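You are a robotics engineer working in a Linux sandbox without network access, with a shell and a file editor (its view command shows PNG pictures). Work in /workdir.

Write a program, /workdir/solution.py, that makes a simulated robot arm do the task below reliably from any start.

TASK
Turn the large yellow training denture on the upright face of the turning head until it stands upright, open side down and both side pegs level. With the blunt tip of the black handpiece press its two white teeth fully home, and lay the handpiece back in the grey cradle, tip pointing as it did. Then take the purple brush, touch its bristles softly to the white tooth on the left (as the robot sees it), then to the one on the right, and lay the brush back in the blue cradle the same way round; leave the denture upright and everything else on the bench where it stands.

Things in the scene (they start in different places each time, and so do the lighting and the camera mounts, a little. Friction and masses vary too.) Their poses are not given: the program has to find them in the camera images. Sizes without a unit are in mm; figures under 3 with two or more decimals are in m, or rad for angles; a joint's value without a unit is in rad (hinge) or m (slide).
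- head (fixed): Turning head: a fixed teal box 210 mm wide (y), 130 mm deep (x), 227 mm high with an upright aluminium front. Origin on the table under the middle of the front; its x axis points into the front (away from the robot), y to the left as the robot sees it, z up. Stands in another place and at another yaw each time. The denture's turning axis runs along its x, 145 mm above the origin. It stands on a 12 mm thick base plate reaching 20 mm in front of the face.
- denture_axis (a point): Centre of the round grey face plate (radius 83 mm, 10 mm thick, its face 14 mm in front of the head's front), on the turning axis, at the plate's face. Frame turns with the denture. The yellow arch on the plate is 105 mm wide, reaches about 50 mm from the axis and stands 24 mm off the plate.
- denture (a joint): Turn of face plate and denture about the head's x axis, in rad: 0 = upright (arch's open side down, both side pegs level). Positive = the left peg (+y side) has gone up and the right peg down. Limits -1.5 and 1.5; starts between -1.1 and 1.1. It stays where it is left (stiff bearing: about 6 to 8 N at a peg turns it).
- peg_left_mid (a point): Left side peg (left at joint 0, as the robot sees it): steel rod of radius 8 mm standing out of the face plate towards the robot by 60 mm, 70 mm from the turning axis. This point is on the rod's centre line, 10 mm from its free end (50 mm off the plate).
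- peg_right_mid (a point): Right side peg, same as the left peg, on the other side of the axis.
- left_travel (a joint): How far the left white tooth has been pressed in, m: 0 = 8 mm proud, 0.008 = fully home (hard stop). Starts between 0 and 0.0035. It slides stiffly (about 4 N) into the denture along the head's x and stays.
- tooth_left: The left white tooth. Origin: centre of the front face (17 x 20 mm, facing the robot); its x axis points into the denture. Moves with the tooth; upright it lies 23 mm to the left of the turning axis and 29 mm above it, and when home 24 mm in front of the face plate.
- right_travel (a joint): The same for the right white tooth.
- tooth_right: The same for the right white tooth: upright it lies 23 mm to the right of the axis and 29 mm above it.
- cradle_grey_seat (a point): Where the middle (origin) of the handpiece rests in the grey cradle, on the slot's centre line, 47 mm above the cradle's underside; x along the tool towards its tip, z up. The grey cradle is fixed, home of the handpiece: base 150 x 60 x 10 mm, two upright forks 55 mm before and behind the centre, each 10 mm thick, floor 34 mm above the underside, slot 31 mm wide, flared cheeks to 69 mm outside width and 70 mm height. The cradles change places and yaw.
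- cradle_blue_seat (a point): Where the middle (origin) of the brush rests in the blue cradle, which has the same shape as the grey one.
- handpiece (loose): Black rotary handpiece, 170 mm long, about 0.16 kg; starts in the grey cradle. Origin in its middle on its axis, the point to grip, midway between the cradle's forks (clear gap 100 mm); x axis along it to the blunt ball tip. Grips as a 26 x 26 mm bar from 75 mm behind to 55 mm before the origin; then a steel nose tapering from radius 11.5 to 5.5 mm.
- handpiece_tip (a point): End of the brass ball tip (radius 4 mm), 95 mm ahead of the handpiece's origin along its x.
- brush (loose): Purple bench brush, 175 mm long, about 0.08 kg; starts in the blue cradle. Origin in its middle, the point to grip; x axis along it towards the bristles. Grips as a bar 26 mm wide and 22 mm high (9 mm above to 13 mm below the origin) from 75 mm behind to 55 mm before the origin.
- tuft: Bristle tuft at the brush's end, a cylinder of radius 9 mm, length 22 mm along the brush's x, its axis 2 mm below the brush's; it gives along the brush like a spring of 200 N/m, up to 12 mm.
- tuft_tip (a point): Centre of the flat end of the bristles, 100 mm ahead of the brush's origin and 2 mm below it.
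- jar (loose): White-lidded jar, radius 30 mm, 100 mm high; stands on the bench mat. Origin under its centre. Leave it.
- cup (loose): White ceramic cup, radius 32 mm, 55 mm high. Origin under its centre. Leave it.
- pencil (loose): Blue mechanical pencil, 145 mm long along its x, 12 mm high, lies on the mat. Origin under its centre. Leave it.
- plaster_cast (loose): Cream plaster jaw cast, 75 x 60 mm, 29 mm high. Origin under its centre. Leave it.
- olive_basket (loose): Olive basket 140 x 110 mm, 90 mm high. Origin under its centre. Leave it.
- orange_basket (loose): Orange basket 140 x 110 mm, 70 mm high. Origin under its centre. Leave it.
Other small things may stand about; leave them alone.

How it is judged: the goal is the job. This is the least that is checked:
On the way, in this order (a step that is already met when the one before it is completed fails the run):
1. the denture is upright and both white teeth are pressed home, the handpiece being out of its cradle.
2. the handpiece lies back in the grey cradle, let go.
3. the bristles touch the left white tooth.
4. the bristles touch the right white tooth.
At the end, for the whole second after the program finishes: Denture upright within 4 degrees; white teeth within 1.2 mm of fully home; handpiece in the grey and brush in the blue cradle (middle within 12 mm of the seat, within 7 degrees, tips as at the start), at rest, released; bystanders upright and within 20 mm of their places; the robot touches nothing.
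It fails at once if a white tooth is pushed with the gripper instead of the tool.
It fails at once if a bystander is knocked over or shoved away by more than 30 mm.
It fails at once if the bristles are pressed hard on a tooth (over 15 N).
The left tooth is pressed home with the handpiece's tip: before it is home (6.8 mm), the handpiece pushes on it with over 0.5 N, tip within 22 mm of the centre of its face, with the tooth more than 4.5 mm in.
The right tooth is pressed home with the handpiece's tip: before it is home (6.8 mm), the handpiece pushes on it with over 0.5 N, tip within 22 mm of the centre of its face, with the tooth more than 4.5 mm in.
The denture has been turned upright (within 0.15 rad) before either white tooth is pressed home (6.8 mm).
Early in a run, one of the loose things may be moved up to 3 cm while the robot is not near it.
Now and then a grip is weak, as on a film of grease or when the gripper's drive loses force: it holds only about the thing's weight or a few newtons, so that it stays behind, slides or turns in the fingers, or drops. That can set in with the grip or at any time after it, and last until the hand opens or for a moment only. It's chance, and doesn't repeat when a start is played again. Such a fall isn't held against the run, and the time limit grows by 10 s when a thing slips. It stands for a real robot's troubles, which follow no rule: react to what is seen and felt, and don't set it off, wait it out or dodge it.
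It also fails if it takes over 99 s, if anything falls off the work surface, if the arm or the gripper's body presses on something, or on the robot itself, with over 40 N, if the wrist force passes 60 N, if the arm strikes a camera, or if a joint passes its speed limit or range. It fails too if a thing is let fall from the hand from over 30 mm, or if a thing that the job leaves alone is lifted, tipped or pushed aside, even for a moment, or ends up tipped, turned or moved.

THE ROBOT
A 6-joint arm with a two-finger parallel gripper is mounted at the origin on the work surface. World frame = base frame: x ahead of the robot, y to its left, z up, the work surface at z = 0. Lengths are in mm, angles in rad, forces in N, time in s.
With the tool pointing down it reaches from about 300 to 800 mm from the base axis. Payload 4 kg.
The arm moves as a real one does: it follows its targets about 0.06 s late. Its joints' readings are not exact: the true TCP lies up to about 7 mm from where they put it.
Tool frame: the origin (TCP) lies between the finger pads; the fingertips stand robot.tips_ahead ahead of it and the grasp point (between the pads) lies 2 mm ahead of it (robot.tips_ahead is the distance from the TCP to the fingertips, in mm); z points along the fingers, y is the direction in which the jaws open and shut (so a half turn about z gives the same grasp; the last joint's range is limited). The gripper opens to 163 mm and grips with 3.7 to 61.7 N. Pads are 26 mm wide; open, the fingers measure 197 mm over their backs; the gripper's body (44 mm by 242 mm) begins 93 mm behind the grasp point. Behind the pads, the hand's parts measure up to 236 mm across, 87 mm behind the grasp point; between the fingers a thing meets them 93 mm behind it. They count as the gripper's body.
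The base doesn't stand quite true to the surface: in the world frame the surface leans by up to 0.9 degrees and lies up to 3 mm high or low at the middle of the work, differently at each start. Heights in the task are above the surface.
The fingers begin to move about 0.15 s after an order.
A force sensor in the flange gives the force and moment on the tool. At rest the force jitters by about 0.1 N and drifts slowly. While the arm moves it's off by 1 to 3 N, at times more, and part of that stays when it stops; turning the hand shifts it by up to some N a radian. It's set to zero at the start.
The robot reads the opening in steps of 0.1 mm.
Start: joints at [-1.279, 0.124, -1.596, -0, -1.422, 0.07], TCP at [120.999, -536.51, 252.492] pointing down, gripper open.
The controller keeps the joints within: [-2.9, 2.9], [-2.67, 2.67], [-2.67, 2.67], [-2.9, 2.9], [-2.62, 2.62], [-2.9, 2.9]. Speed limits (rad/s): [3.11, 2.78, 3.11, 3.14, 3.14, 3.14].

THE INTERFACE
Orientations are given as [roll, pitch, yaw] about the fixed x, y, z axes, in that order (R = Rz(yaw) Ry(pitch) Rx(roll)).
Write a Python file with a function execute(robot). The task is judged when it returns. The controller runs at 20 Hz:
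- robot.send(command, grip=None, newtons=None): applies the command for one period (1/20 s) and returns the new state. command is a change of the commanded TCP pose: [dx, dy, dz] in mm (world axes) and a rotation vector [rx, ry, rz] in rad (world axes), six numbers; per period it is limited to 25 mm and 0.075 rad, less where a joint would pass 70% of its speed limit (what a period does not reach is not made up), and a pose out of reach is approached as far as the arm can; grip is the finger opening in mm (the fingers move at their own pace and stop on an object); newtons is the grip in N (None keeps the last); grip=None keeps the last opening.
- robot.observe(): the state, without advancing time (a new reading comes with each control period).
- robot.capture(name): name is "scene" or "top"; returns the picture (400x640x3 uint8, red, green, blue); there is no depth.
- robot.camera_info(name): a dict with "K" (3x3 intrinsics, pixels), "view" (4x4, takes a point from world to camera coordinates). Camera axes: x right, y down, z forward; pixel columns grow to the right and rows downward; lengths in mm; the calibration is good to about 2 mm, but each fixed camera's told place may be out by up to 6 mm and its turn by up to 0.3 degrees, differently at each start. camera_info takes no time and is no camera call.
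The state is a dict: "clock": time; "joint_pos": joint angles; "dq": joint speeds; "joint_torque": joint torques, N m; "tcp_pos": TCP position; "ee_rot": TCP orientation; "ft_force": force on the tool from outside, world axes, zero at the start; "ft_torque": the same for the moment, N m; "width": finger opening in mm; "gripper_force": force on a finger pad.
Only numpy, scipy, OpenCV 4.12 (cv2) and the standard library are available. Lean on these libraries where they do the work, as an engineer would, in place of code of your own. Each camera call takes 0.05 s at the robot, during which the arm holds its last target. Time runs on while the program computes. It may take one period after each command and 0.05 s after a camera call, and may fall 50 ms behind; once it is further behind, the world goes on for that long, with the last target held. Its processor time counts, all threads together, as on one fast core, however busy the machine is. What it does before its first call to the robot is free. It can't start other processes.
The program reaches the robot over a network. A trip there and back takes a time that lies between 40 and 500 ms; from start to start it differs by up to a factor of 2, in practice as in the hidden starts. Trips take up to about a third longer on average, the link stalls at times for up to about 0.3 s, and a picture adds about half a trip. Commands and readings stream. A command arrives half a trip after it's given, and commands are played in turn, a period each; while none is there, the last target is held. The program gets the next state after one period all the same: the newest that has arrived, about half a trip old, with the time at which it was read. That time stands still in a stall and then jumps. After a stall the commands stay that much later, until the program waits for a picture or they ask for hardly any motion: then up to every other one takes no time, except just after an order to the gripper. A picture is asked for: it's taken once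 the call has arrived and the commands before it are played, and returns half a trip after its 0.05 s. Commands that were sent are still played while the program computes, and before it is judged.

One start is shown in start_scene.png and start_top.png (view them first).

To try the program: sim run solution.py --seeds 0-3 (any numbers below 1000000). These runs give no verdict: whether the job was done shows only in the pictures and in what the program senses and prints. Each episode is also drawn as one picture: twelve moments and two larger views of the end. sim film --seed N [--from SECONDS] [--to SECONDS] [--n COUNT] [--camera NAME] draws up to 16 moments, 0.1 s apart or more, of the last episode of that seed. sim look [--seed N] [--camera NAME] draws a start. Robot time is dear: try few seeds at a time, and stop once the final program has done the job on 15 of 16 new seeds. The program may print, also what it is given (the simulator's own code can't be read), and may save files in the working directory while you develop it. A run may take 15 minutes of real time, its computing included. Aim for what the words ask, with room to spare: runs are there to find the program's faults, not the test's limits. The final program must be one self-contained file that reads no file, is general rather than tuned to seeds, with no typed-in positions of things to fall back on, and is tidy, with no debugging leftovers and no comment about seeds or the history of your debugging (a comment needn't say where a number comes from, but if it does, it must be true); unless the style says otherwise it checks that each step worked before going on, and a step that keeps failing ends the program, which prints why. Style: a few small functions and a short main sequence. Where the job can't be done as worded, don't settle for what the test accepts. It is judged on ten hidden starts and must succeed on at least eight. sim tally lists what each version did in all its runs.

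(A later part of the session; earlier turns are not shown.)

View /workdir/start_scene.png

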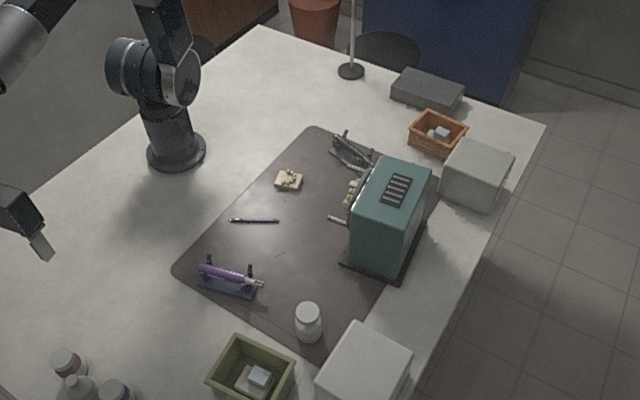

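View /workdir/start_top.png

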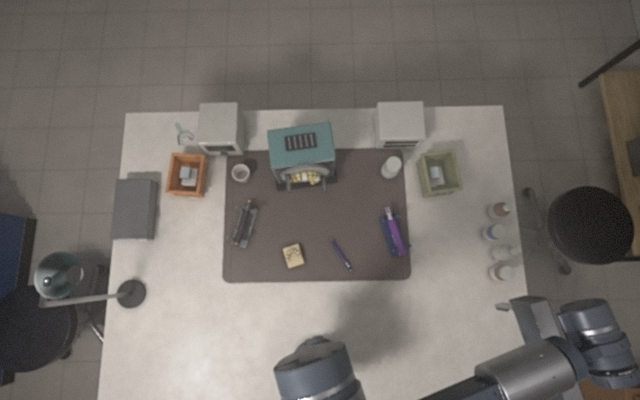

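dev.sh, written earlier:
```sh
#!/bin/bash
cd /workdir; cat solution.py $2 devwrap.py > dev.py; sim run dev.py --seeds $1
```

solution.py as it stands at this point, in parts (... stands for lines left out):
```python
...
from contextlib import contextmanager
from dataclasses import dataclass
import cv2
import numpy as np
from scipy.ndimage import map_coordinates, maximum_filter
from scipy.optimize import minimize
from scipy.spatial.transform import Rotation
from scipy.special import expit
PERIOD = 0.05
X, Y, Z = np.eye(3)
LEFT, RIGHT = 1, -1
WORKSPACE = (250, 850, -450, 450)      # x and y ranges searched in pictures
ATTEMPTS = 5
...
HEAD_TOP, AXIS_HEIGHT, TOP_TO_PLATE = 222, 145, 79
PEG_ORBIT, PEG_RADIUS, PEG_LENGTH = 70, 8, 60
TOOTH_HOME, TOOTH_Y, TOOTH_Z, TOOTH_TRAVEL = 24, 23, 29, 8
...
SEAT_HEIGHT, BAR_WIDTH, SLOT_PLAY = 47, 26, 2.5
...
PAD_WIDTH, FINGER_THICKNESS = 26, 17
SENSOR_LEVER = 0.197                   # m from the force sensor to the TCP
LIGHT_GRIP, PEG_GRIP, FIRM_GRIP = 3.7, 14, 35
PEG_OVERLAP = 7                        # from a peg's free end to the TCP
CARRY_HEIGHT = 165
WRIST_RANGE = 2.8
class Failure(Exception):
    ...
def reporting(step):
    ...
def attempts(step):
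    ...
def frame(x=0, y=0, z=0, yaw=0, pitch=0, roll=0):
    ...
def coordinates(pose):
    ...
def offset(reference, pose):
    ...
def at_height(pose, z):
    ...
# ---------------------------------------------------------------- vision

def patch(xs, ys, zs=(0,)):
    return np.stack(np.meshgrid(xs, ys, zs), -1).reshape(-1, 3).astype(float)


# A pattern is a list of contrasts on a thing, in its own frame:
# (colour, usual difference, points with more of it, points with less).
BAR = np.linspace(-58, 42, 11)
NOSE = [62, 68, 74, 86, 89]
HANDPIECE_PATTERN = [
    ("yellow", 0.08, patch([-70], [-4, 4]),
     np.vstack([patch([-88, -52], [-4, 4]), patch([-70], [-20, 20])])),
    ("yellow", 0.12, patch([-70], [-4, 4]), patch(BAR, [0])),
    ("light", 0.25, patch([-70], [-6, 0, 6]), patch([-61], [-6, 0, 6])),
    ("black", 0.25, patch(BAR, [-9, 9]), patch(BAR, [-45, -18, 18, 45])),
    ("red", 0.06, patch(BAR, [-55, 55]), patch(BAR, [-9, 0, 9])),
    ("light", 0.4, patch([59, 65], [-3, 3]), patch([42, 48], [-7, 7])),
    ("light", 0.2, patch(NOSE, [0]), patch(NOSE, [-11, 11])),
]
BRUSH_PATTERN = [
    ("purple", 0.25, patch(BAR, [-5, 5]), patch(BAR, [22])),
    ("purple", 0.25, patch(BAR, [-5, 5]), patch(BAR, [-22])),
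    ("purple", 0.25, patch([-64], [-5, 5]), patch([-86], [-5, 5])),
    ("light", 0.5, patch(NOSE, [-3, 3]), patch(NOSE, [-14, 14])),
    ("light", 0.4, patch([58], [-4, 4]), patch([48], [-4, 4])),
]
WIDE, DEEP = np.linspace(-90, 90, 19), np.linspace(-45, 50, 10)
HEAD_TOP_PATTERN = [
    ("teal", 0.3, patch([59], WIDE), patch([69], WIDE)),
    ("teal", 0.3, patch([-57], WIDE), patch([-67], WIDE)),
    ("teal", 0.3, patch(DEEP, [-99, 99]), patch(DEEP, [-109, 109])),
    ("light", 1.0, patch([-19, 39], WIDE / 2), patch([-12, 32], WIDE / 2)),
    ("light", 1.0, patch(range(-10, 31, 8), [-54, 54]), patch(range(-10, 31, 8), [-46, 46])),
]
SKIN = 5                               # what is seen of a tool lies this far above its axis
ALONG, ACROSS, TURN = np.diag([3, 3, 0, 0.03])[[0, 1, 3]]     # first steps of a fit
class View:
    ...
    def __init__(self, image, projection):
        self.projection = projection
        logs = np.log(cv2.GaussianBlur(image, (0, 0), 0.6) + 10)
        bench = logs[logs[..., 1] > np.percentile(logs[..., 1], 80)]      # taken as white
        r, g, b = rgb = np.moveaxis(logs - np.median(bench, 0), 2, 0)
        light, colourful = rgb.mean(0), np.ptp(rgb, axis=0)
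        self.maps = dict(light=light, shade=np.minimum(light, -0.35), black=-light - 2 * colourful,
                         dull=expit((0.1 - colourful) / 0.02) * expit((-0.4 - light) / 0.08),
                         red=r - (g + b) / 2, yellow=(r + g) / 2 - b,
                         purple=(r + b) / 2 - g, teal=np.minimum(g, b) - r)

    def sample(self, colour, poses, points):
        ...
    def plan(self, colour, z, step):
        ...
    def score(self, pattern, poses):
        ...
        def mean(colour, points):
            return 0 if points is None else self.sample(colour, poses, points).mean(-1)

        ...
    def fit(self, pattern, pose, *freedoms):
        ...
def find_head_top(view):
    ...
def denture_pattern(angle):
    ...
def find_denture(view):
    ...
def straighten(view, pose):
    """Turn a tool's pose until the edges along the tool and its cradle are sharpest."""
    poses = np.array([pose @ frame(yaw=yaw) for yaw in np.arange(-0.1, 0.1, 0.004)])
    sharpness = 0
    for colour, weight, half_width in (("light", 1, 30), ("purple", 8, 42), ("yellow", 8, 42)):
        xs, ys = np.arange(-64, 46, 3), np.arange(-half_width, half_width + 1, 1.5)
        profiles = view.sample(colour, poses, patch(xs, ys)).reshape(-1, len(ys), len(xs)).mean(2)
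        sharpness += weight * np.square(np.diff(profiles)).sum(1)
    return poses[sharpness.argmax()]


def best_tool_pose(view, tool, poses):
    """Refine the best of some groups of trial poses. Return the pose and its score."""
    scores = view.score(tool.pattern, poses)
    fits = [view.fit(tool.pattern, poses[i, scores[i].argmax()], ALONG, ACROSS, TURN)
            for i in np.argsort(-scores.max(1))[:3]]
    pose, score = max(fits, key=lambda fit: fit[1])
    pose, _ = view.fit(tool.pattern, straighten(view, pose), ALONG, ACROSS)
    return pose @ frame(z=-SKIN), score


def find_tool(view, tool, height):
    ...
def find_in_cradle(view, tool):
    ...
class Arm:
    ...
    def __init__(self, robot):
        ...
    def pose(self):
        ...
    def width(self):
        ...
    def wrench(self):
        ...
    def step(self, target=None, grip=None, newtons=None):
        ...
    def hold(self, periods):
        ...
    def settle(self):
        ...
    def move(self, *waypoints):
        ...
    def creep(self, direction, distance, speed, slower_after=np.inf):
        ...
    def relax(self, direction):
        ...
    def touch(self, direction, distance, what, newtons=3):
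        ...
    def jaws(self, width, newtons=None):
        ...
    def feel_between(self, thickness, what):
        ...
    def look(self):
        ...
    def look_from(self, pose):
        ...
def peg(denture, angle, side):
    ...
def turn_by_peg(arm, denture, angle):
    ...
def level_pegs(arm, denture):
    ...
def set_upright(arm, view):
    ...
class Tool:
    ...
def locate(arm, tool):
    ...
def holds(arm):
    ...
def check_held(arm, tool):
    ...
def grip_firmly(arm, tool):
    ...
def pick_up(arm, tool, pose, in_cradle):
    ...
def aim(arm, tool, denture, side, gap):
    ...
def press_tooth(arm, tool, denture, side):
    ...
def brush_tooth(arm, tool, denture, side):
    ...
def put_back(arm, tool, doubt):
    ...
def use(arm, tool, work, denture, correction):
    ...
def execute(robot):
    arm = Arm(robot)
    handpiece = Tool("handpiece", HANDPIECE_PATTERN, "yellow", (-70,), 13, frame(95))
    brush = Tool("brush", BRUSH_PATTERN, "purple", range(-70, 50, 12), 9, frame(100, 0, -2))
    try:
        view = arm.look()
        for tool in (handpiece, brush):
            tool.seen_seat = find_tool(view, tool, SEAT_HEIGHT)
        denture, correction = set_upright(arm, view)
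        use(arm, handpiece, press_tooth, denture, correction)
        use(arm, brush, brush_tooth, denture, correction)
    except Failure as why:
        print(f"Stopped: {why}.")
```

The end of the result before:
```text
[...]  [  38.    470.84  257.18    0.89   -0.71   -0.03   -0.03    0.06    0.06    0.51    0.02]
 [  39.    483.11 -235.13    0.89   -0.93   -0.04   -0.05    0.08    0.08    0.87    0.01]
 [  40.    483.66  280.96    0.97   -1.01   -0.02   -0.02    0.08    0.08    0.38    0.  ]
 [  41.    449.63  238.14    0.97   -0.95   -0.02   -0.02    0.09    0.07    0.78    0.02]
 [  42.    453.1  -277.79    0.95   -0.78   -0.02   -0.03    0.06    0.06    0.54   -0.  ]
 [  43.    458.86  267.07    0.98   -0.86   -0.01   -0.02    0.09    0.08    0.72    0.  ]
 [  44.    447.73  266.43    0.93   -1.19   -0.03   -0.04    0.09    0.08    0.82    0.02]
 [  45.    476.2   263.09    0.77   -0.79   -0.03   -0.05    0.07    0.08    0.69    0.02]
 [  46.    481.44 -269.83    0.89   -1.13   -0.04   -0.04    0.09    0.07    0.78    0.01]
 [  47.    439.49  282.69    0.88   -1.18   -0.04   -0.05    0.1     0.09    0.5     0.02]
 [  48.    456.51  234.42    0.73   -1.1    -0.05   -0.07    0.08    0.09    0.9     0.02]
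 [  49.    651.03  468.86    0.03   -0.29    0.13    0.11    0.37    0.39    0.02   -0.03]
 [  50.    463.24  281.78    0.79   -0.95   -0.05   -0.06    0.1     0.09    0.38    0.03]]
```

```bash
cd /workdir; python3 - <<'E'
s=open('solution.py').read()
s=s.replace("(0.1 - colourful)","(0.13 - colourful)")
s=s.replace("return 0 if points is None else self.sample(colour, poses, points).mean(-1)","return points if np.isscalar(points) else self.sample(colour, poses, points).mean(-1)")
s=s.replace("points with less).","points with less or a level).")
s=s.replace("""    ("black", 0.25,""","""    ("dull", 0.25, patch(BAR, [-9, 9]), 0.65),
    ("red", 0.06, patch([-70], [-4, 4]), 0.0),
    ("black", 0.25,""")
open('solution.py','w').write(s)
E
cat > /tmp/y2.py <<'E'
exec(open('/tmp/y.py').read().split('for tool in')[0])
S.straighten=lambda v,p:p
a=np.arange
for tool in(br,hp):
  R=[]
  for i in range(16):
    v=load(i);V=View(*v['top']);W=View(*v['scene']);T=find_tool(V,tool,47)@frame(z=5)
    c=np.array([T@frame(x,y) for x in range(-21,22,3) for y in range(-21,22,3)]);U=c[W.score(tool.pattern,c).argmax()]
    C=lambda l:[(l,1),('purple',4),('yellow',4)]
    R.append([0,st(V,T,C('light'),a(-66,46,3),a(-42,43,1.5)),st(V,T,C('shade'),a(-66,46,3),a(-42,43,1.5)),st(V,T,C('shade'),a(-66,46,3),a(-30,31,1.5)),st(V,T,C('light'),a(-66,46,3),a(-42,43,1.5),1.3),st(V,T,C('shade'),a(-46,46,3),a(-36,37,1.5)),st(W,U,C('light'),a(-66,46,3),a(-60,43,1.5))])
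  R=np.array(R);E=R-R[:,-1:];print(E.T);print(np.median(abs(E),0).round(2).tolist())
E
python3 /tmp/y2.py
```

```text
[[ 2.8  1.8  3.3 -0.3  1.8  2.5  1.3  0.6 -1.3  0.4 -0.1 -0.8  0.1  4.5 -0.8 -1.7]
 [ 1.4  0.5 -0.2  0.2 -0.5  1.4  1.   0.   0.3  0.2 -0.3 -0.5  2.4  2.1  0.2  0.7]
 [ 1.4  0.7 -0.2  0.2 -0.5  1.4  0.7  0.2  0.3  0.2 -0.3 -0.5  2.4  2.1  0.2  1. ]
 [ 1.  -0.3 -0.2 -0.2 -0.7  1.5  1.2  0.   2.2  0.2 -1.  -0.5  2.4  1.5  0.7  0.9]
 [ 1.5  0.7 -0.2  0.2 -0.3  1.5  1.   0.2  0.3  0.3  0.2 -0.7  2.1  2.4 -0.2  1. ]
 [ 1.7  0.9 -0.5 -0.2 -0.2  1.4  1.9  0.7 -0.3  0.3  0.  -0.9  3.1  1.9  0.7  0.7]
 [ 0.   0.   0.   0.   0.   0.   0.   0.   0.   0.   0.   0.   0.   0.   0.   0. ]]
[1.29, 0.52, 0.52, 0.77, 0.52, 0.69, 0.0]
[[ 0.7  0.4 -0.1 -0.3  0.2  0.1 -1.5  0.1 -1.   0.4  0.9 -0.3 -1.5 -0.1  5.7  0.2]
 [ 3.1  0.5  0.   0.9 -0.9 -1.5 -2.1  0.9 -0.7 -1.   0.5 -1.2 -0.3  0.   5.7  0.3]
 [ 3.1  0.5  0.   0.9 -0.9 -1.5 -2.1  0.9 -0.7 -1.2  0.5 -1.  -0.3  0.   5.7  0.3]
 [ 0.5  0.5 -0.2  0.9 -0.7 -1.7 -2.2  0.9 -0.7 -1.2  0.5 -1.7 -0.3  0.   5.3  0.2]
 [ 1.4  0.5 -0.2  0.7 -0.7 -1.7 -1.9  0.7 -1.  -1.2  0.3 -1.2 -0.3  0.   5.7  0.5]
 [-1.   0.5 -0.3 -0.2 -1.  -0.9 -0.9  1.  -0.7 -0.3  0.3 -1.2 -0.5 -0.3  5.3  0.3]
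 [ 0.   0.   0.   0.   0.   0.   0.   0.   0.   0.   0.   0.   0.   0.   0.   0. ]]
[0.34, 0.86, 0.86, 0.69, 0.69, 0.6, 0.0]
```

```bash
cd /workdir; python3 - <<'E'
s=open('solution.py').read()
s=s.replace("""    sharpness = 0
    for colour, weight, half_width in (("light", 1, 30), ("purple", 8, 42), ("yellow", 8, 42)):
        xs, ys = np.arange(-64, 46, 3), np.arange(-half_width, half_width + 1, 1.5)
""","""    xs, ys = np.arange(-66, 46, 3), np.arange(-42, 43, 1.5)
    sharpness = 0
    for colour, weight in (("shade", 1), ("purple", 4), ("yellow", 4)):
""")
s=s.replace("""    pose, _ = view.fit(tool.pattern, straighten(view, pose), ALONG, ACROSS)
""","""    if tool.pattern is BRUSH_PATTERN:       # glare on its handle skews the pattern's fit
        pose, _ = view.fit(tool.pattern, straighten(view, pose), ALONG, ACROSS)
""")
open('solution.py','w').write(s)
E
python3 /tmp/t2.py | sed 's/.*\]\] //' | paste - - - -
```

View /tmp/b.png

```text
['0.84/0.58', '0.79/0.48']	['0.82/0.63', '0.78/0.56']	['0.79/0.65', '0.74/0.46']	['0.83/0.80', '0.80/0.49']
['0.83/0.73', '0.78/0.53']	['0.82/0.65', '0.65/0.48']	['0.85/0.64', '0.78/0.50']	['0.80/0.60', '0.61/0.46']
['0.84/0.74', '0.75/0.57']	['0.79/0.66', '0.80/0.80']	['0.79/0.73', '0.76/0.60']	['0.84/0.68', '0.79/0.53']
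['0.79/0.66', '0.74/0.47']	['0.88/0.66', '0.80/0.56']	['0.82/0.55', '0.76/0.52']	['0.77/0.65', '0.79/0.51']
['0.83/0.70', '0.82/0.82']	['0.75/0.64', '0.73/0.49']	['0.72/0.57', '0.73/0.73']	['0.87/0.66', '0.79/0.47']
['0.84/0.72', '0.78/0.54']	['0.78/0.73', '0.82/0.54']	['0.85/0.55', '0.74/0.50']	['0.87/0.68', '0.81/0.81']
['0.89/0.69', '0.79/0.49']	['0.84/0.56', '0.78/0.49']	['0.77/0.73', '0.63/0.57']	['0.82/0.62', '0.79/0.79']
['0.86/0.65', '0.81/0.50']	['0.85/0.71', '0.80/0.56']	['0.82/0.59', '0.77/0.49']	['0.89/0.73', '0.72/0.43']
['0.77/0.54', '0.76/0.45']	['0.88/0.66', '0.80/0.52']	['0.74/0.69', '0.77/0.52']	['0.80/0.67', '0.79/0.52']
['0.85/0.61', '0.77/0.54']	['0.80/0.66', '0.78/0.47']	['0.77/0.60', '0.71/0.48']	['0.85/0.63', '0.79/0.53']
['0.78/0.66', '0.71/0.57']	['0.84/0.70', '0.77/0.50']	['0.75/0.62', '0.65/0.42']	['0.83/0.64', '0.77/0.46']
['0.85/0.62', '0.78/0.54']	['0.79/0.73', '0.79/0.54']	['0.83/0.65', '0.81/0.54']	['0.84/0.70', '0.78/0.55']
['0.85/0.61', '0.71/0.47']	['0.76/0.56', '0.77/0.48']	['0.89/0.63', '0.81/0.54']
```

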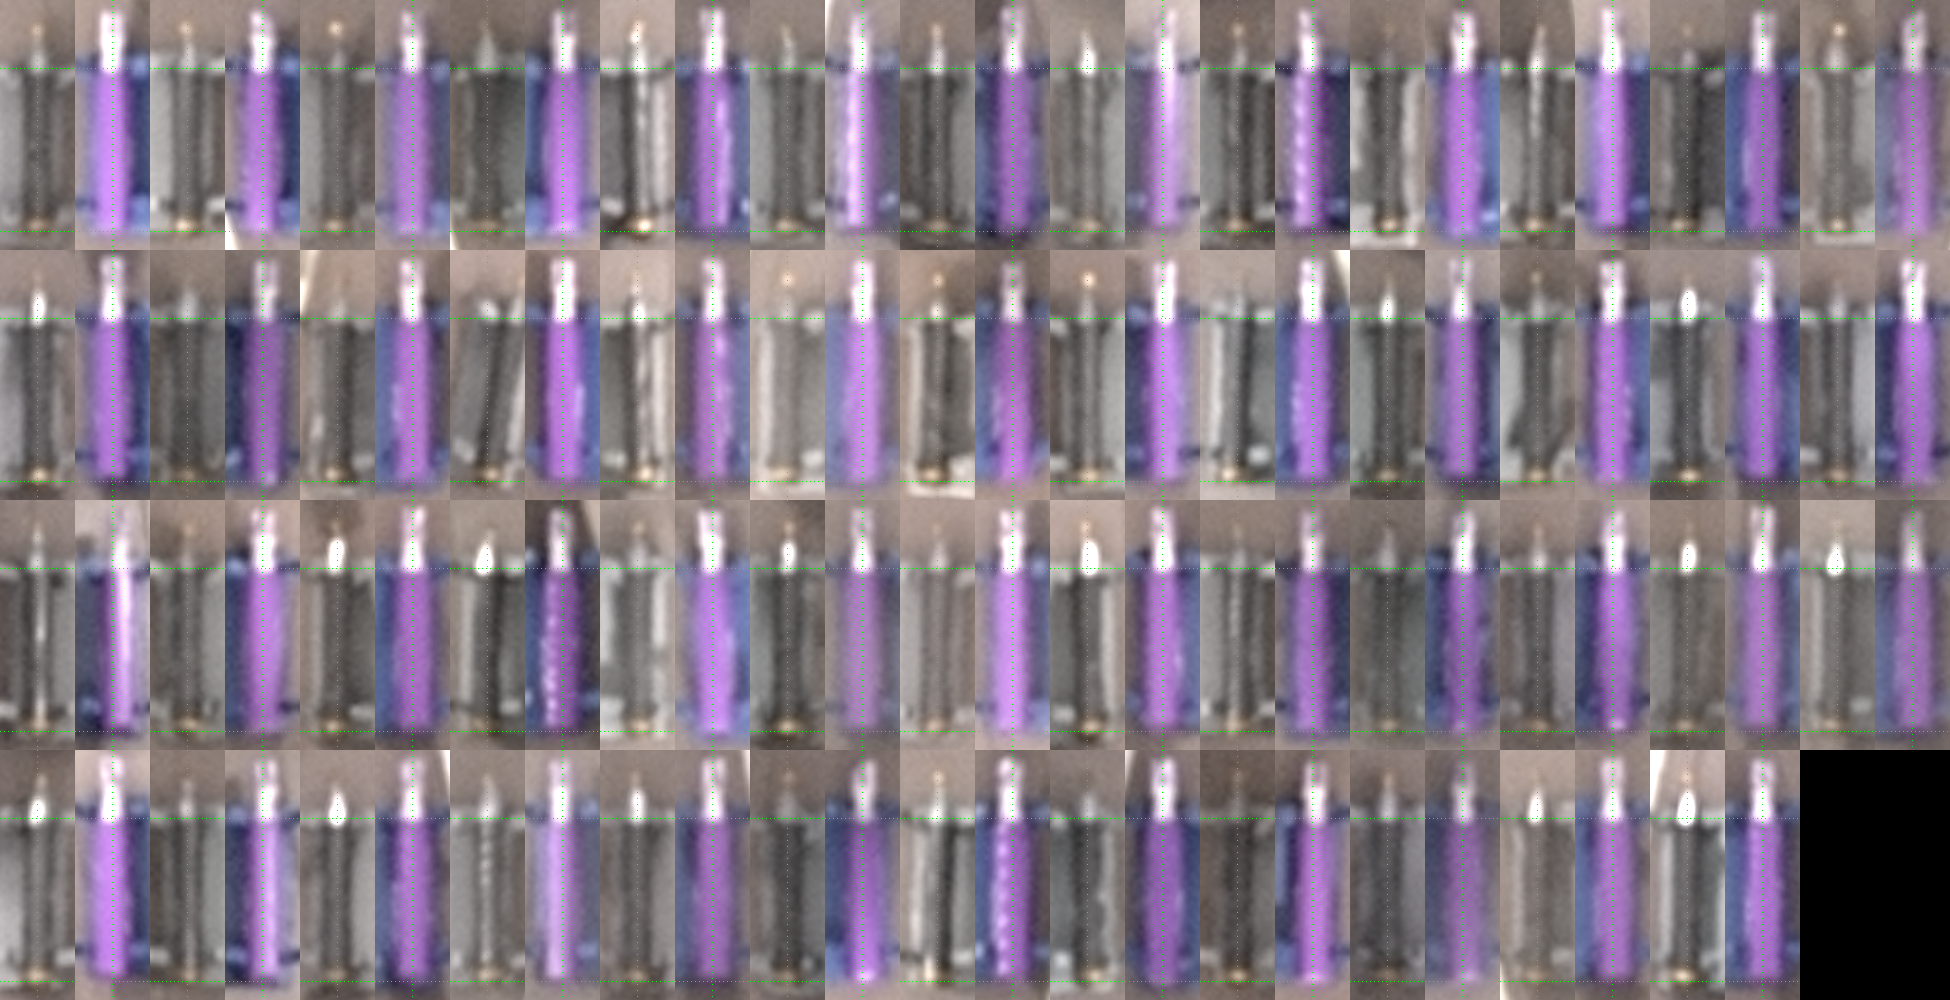

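```bash
cd /workdir; python3 - <<'E'
s=open('solution.py').read()
s=s.replace("np.arange(-0.1, 0.1, 0.004)","np.arange(-0.22, 0.22, 0.004)")
s=s.replace("xs, ys = np.arange(-66, 46, 3), np.arange(-42, 43, 1.5)","xs, ys = np.arange(-60, 46, 4), np.arange(-36, 37, 1.5)")
s=s.replace("""(("shade", 1), ("purple", 4), ("yellow", 4))""","""(("shade", 1), ("purple", 6))""")
s=s.replace("""    pose, score = max(fits, key=lambda fit: fit[1])
    if tool.pattern is BRUSH_PATTERN:       # glare on its handle skews the pattern's fit
        pose, _ = view.fit(tool.pattern, straighten(view, pose), ALONG, ACROSS)
""","""    pose = straighten(view, max(fits, key=lambda fit: fit[1])[0])
    poses = np.array([pose @ frame(y=y) for y in range(-16, 17, 2)])
    pose, score = view.fit(tool.pattern, poses[view.score(tool.pattern, poses).argmax()], ALONG, ACROSS)
""")
open('solution.py','w').write(s)
E
python3 /tmp/t2.py | sed 's/.*\]\] //' | paste - - - -
```

View /tmp/b.png

```text
['0.84/0.58', '0.79/0.48']	['0.82/0.63', '0.78/0.56']	['0.79/0.65', '0.74/0.46']	['0.82/0.80', '0.80/0.49']
['0.82/0.73', '0.76/0.53']	['0.82/0.65', '0.63/0.48']	['0.85/0.64', '0.77/0.50']	['0.80/0.60', '0.59/0.46']
['0.84/0.74', '0.72/0.57']	['0.78/0.66', '0.80/0.80']	['0.79/0.73', '0.75/0.60']	['0.83/0.68', '0.78/0.53']
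['0.78/0.66', '0.74/0.47']	['0.88/0.66', '0.80/0.56']	['0.82/0.55', '0.75/0.52']	['0.76/0.65', '0.79/0.51']
['0.81/0.70', '0.82/0.82']	['0.74/0.64', '0.73/0.49']	['0.72/0.57', '0.73/0.73']	['0.86/0.66', '0.79/0.47']
['0.84/0.72', '0.76/0.54']	['0.76/0.73', '0.81/0.54']	['0.85/0.55', '0.74/0.50']	['0.86/0.68', '0.81/0.81']
['0.89/0.69', '0.79/0.49']	['0.84/0.56', '0.77/0.49']	['0.77/0.73', '0.60/0.57']	['0.82/0.62', '0.78/0.79']
['0.86/0.65', '0.81/0.50']	['0.83/0.71', '0.79/0.56']	['0.82/0.59', '0.77/0.49']	['0.88/0.73', '0.72/0.43']
['0.76/0.54', '0.76/0.45']	['0.87/0.66', '0.79/0.52']	['0.73/0.69', '0.77/0.52']	['0.79/0.67', '0.79/0.52']
['0.85/0.61', '0.77/0.54']	['0.79/0.66', '0.78/0.47']	['0.76/0.60', '0.71/0.48']	['0.85/0.63', '0.79/0.53']
['0.78/0.66', '0.68/0.57']	['0.84/0.70', '0.77/0.50']	['0.75/0.62', '0.65/0.42']	['0.83/0.64', '0.77/0.46']
['0.85/0.62', '0.78/0.54']	['0.77/0.73', '0.78/0.54']	['0.82/0.65', '0.81/0.81']	['0.84/0.70', '0.78/0.55']
['0.85/0.61', '0.71/0.47']	['0.75/0.56', '0.77/0.48']	['0.89/0.63', '0.80/0.54']
```

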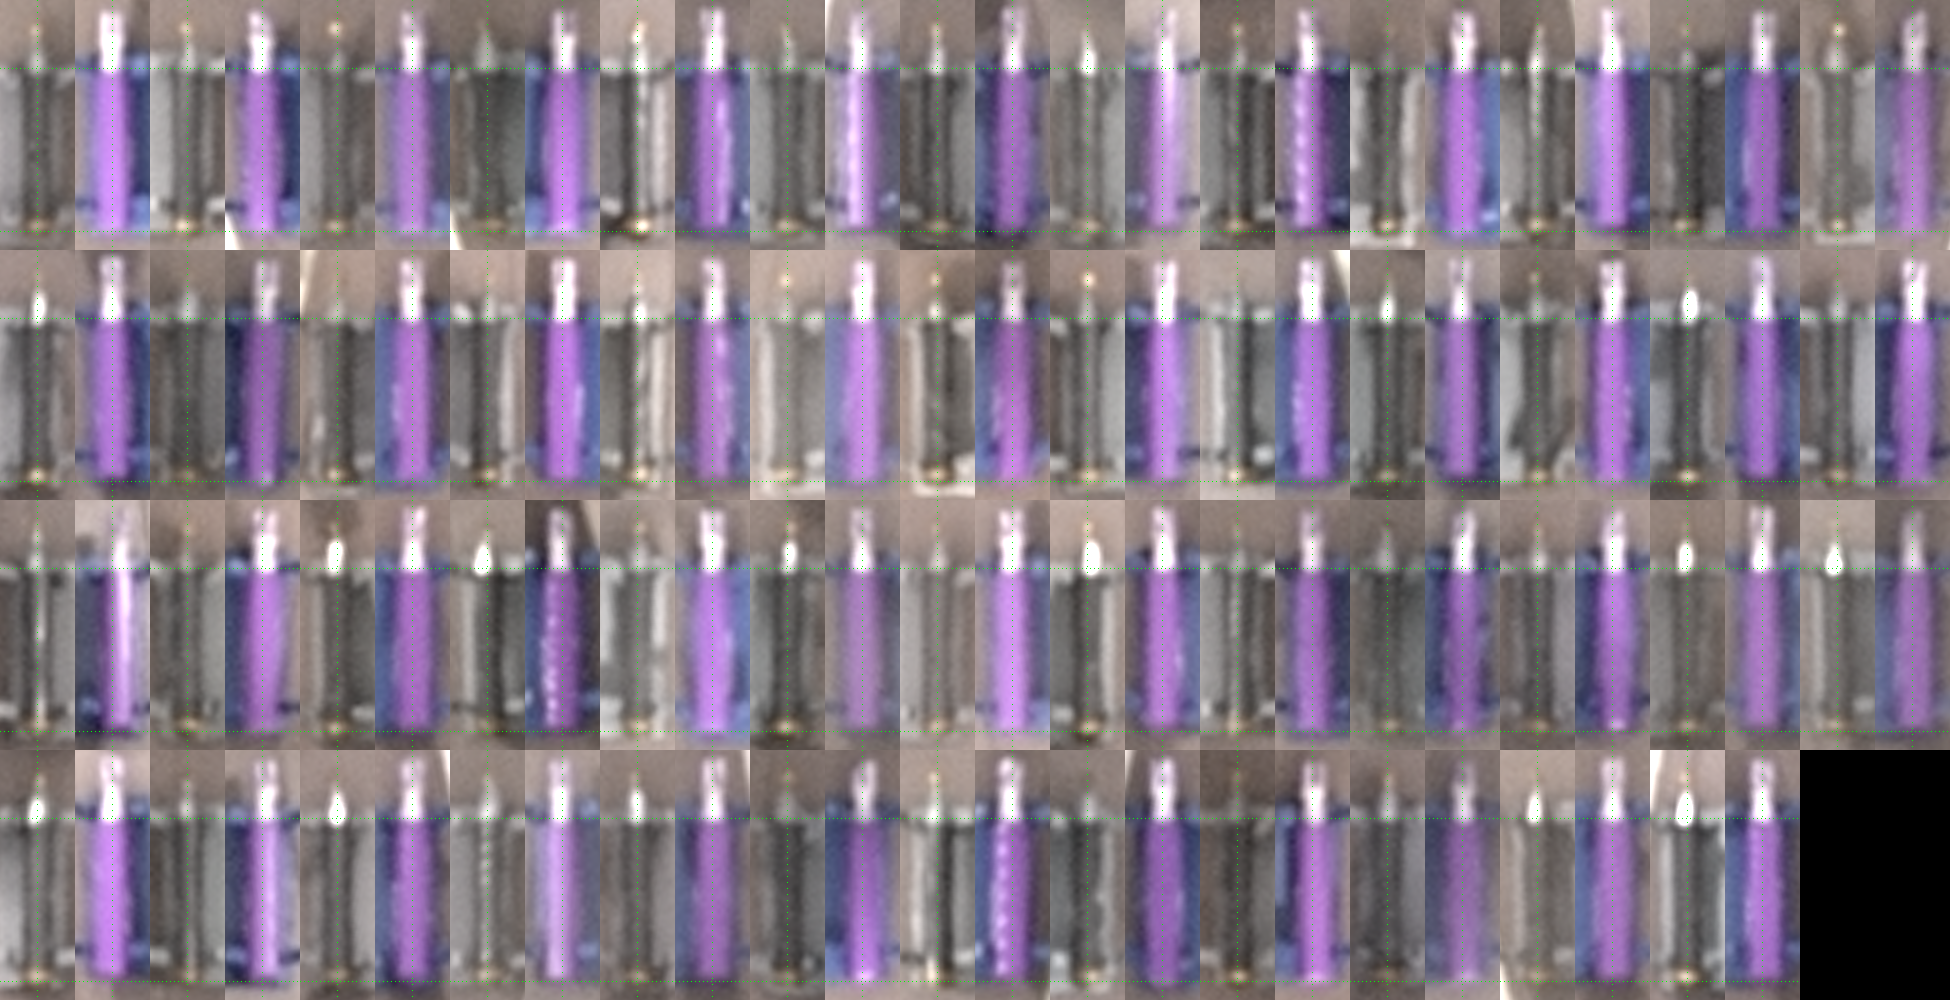

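```bash
cd /workdir; ./dev.sh 20 i1.py; ./dev.sh 21 i2.py; ./dev.sh 22 i3.py
```

```text
seed 20: stopped at 99.01 s: out of time (99.01 s, 0.52 s of it while the program computed)
  peaks (forces smoothed over 0.04 s; joint_speed as a share of its limit): {'wrist_N': 34.33, 'joint_speed': 0.39}
  printed:
    log 1799228622269_25340
      0.0-  0.0 find_tool [456.3 234.4 47.0 | 16.9 0.0]
      0.0-  0.0 find_tool [467.4 -267.6 47.0 | -7.6 0.0]
      0.0-  0.0 find_denture ([613.9 -7.5 145.0 | 0.8 0.0], 0.42)
      4.0-  5.8   touch [534.7 54.8 171.6 | 0.8 -0.1]
      6.9-  7.8   feel ([554.9 59.8 173.0 | 0.8 -0.1], 1.00)
     10.0- 10.8   feel ([554.5 65.8 143.7 | 0.8 -0.1], 0)
      0.0- 11.2 turn_by_peg [608.5 -3.5 145.0 | 0.8 0.0]
     11.2- 16.5 level_pegs [608.5 -3.5 140.8 | 0.8 0.0]
     16.5- 17.6 locate ([456.4 234.4 47.0 | 16.9 0.0], True)
     20.1- 22.1   touch [451.1 238.0 70.5 | 16.9 -0.1]
     23.2- 24.3   feel ([450.6 237.6 41.9 | 16.9 -0.0], 0)
    Trouble in gripping the handpiece: the grip is weak.
     17.6- 27.6 pick_up None
     27.6- 32.1 press_tooth (-7.65, 0.45)
     32.1- 35.2 press_tooth FAIL the handpiece has left the fingers
    Trouble in the work with the handpiece: the handpiece has left the fingers.
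     38.7- 38.7 find_tool [470.7 -27.0 13.0 | 32.9 0.0]
     35.2- 38.7 locate ([470.7 -27.0 13.0 | 32.9 0.0], False)
     42.5- 44.4   touch [465.9 -23.4 58.7 | 32.9 -0.1]
     45.5- 46.3   feel ([465.5 -23.1 35.6 | 32.9 -0.1], 0)
     38.7- 48.0 pick_up FAIL the hand ran into something
    Trouble in the work with the handpiece: the hand ran into something.
     52.2- 52.2 find_tool [463.3 -13.8 13.0 | 33.3 0.0]
     48.0- 52.2 locate ([463.3 -13.8 13.0 | 33.3 0.0], False)
     56.0- 59.2   touch [458.0 -10.2 39.2 | 33.3 -0.1]
     60.3- 61.1   feel ([458.0 -10.1 16.0 | 33.3 -0.1], 0)
     52.2- 63.3 pick_up None
     63.3- 67.1 press_tooth (-3.96, 0.86)
     67.1- 72.6 put_back -0.14
     72.6- 74.8 locate ([455.3 234.1 47.0 | 16.9 0.0], True)
     74.8- 76.2 locate ([467.6 -267.6 47.0 | -7.6 0.0], True)
     78.6- 80.3   touch [462.3 -264.0 71.1 | -7.6 -0.1]
     81.4- 82.2   feel ([462.1 -261.8 46.4 | -7.6 -0.1], 1.00)
    Trouble in gripping the brush: the grip is weak.
     76.2- 86.3 pick_up None
     86.3- 90.5 brush_tooth 2.30
     90.5- 93.5 brush_tooth 1.83
     93.5- 98.8 put_back -0.06
seed 20 drawn, picture: /workdir/pics/film_63_20.png
1 run
seed 21: ran (95.19 s, 0.65 s of it while the program computed)
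  peaks (forces smoothed over 0.04 s; joint_speed as a share of its limit): {'wrist_N': 36.65, 'joint_speed': 0.43}
  printed:
    log 1799228762936_26890
      0.0-  0.0 find_tool [475.3 291.7 47.0 | -14.2 0.0]
      0.0-  0.0 find_tool [485.5 -246.4 47.0 | 5.9 0.0]
      0.0-  0.0 find_denture ([644.2 23.2 145.0 | -11.6 0.0], 0.67)
      4.5-  5.9   touch [574.1 92.9 186.4 | -11.6 -0.1]
      7.0-  8.0   feel ([592.3 80.3 187.8 | -11.7 -0.1], -1.00)
     10.8- 11.6   feel ([595.3 95.2 143.8 | -11.6 -0.1], 0)
      0.0- 12.1 turn_by_peg [632.8 16.0 145.0 | -11.6 0.0]
     12.1- 17.7 level_pegs [632.8 16.0 140.5 | -11.6 0.0]
     17.7- 19.0 locate ([475.4 291.7 47.0 | -14.2 0.0], True)
     21.8- 23.8   touch [464.1 284.0 73.1 | -14.2 -0.1]
     24.9- 26.0   feel ([463.7 283.7 44.5 | -14.2 -0.1], 0)
     19.0- 28.0 pick_up None
     28.0- 32.5 press_tooth (-7.59, -0.02)
     32.5- 36.0 press_tooth (-6.27, -0.13)
     36.0- 41.7 put_back -0.47
     41.7- 43.9 locate ([475.5 291.7 47.0 | -14.2 0.0], True)
     43.9- 45.6 locate ([485.6 -246.4 47.0 | 5.9 0.0], True)
     48.2- 49.9   touch [474.5 -254.0 72.6 | 5.9 -0.1]
     51.0- 51.9   feel ([473.7 -252.2 47.9 | 5.9 -0.0], 1.00)
     45.6- 54.8 pick_up None
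     54.8- 59.0 brush_tooth FAIL the brush has left the fingers
    Trouble in the work with the brush: the brush has left the fingers.
     63.1- 63.1 find_tool [498.5 94.2 13.0 | 63.7 0.0]
     59.0- 63.1 locate ([498.5 94.2 13.0 | 63.7 0.0], False)
     67.9- 71.2   touch [487.3 86.7 36.4 | 63.7 -0.1]
     72.3- 73.2   feel ([487.3 86.6 17.2 | 63.7 -0.1], 0)
    Trouble in gripping the brush: the grip is weak.
    Trouble in gripping the brush: the grip is weak.
     63.1- 78.1 pick_up None
     78.1- 82.5 brush_tooth 1.01
     82.5- 85.4 brush_tooth 1.26
     85.4- 91.1 put_back 0.13
     91.1- 93.0 locate ([481.7 -246.8 47.0 | 5.9 0.0], True)
seed 21 drawn, picture: /workdir/pics/film_64_21.png
1 run
seed 22: stopped at 99.01 s: out of time (99.01 s, 0.48 s of it while the program computed)
  peaks (forces smoothed over 0.04 s; joint_speed as a share of its limit): {'wrist_N': 34.73, 'joint_speed': 0.38}
  printed:
    log 1799228879436_28311
      0.0-  0.0 find_tool [463.5 282.4 47.0 | 10.7 0.0]
      0.0-  0.0 find_tool [437.6 -257.2 47.0 | -16.3 0.0]
      0.0-  0.0 find_denture ([617.3 -38.2 145.0 | 4.5 0.0], 0.27)
      4.2-  6.5   touch [536.6 22.6 161.8 | 4.5 -0.1]
      7.5-  8.6   feel ([556.6 27.2 163.1 | 4.5 -0.1], 1.00)
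     10.5- 11.3   feel ([556.1 29.5 143.7 | 4.5 -0.1], 0)
      0.0- 11.8 turn_by_peg [614.5 -36.2 145.0 | 4.5 0.0]
     11.8- 17.6 level_pegs [614.5 -36.2 138.3 | 4.5 0.0]
     17.6- 18.6 locate ([463.3 282.3 47.0 | 10.7 0.0], True)
     21.5- 23.7   touch [460.5 284.1 70.2 | 10.7 -0.1]
     24.8- 26.0   feel ([460.2 283.5 41.6 | 10.7 -0.0], 0)
     18.6- 28.0 pick_up None
     28.0- 33.6 press_tooth FAIL no hard stop was felt; the handpiece has slipped
    Trouble in the work with the handpiece: no hard stop was felt; the handpiece has slipped.
     33.6- 42.0 put_back -0.01
     42.0- 44.3 locate ([456.3 281.0 47.0 | 10.7 0.0], True)
     47.1- 49.3   touch [453.7 282.6 69.5 | 10.7 -0.1]
     50.5- 51.6   feel ([453.2 282.1 40.8 | 10.7 -0.0], 0)
     44.3- 53.7 pick_up None
     53.7- 58.9 press_tooth (3.41, 3.83)
     58.9- 62.7 press_tooth (-3.88, 3.72)
     62.7- 68.4 put_back 1.19
     68.4- 70.6 locate ([463.6 282.4 47.0 | 10.7 0.0], True)
     70.6- 72.5 locate ([437.5 -257.2 47.0 | -16.3 0.0], True)
     75.1- 77.0   touch [434.8 -255.7 68.8 | -16.3 -0.1]
     78.1- 79.0   feel ([434.3 -255.3 44.2 | -16.3 -0.0], 0)
     72.5- 81.1 pick_up None
     81.1- 85.0 brush_tooth 1.76
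     85.0- 88.0 brush_tooth 1.41
     88.0- 93.1 put_back 21.72
    Trouble in the work with the brush: the brush had shifted in the fingers and may have missed the teeth.
     93.1- 95.1 locate ([437.0 -257.0 47.0 | -16.3 0.0], True)
seed 22 drawn, picture: /workdir/pics/film_65_22.png
1 run
```

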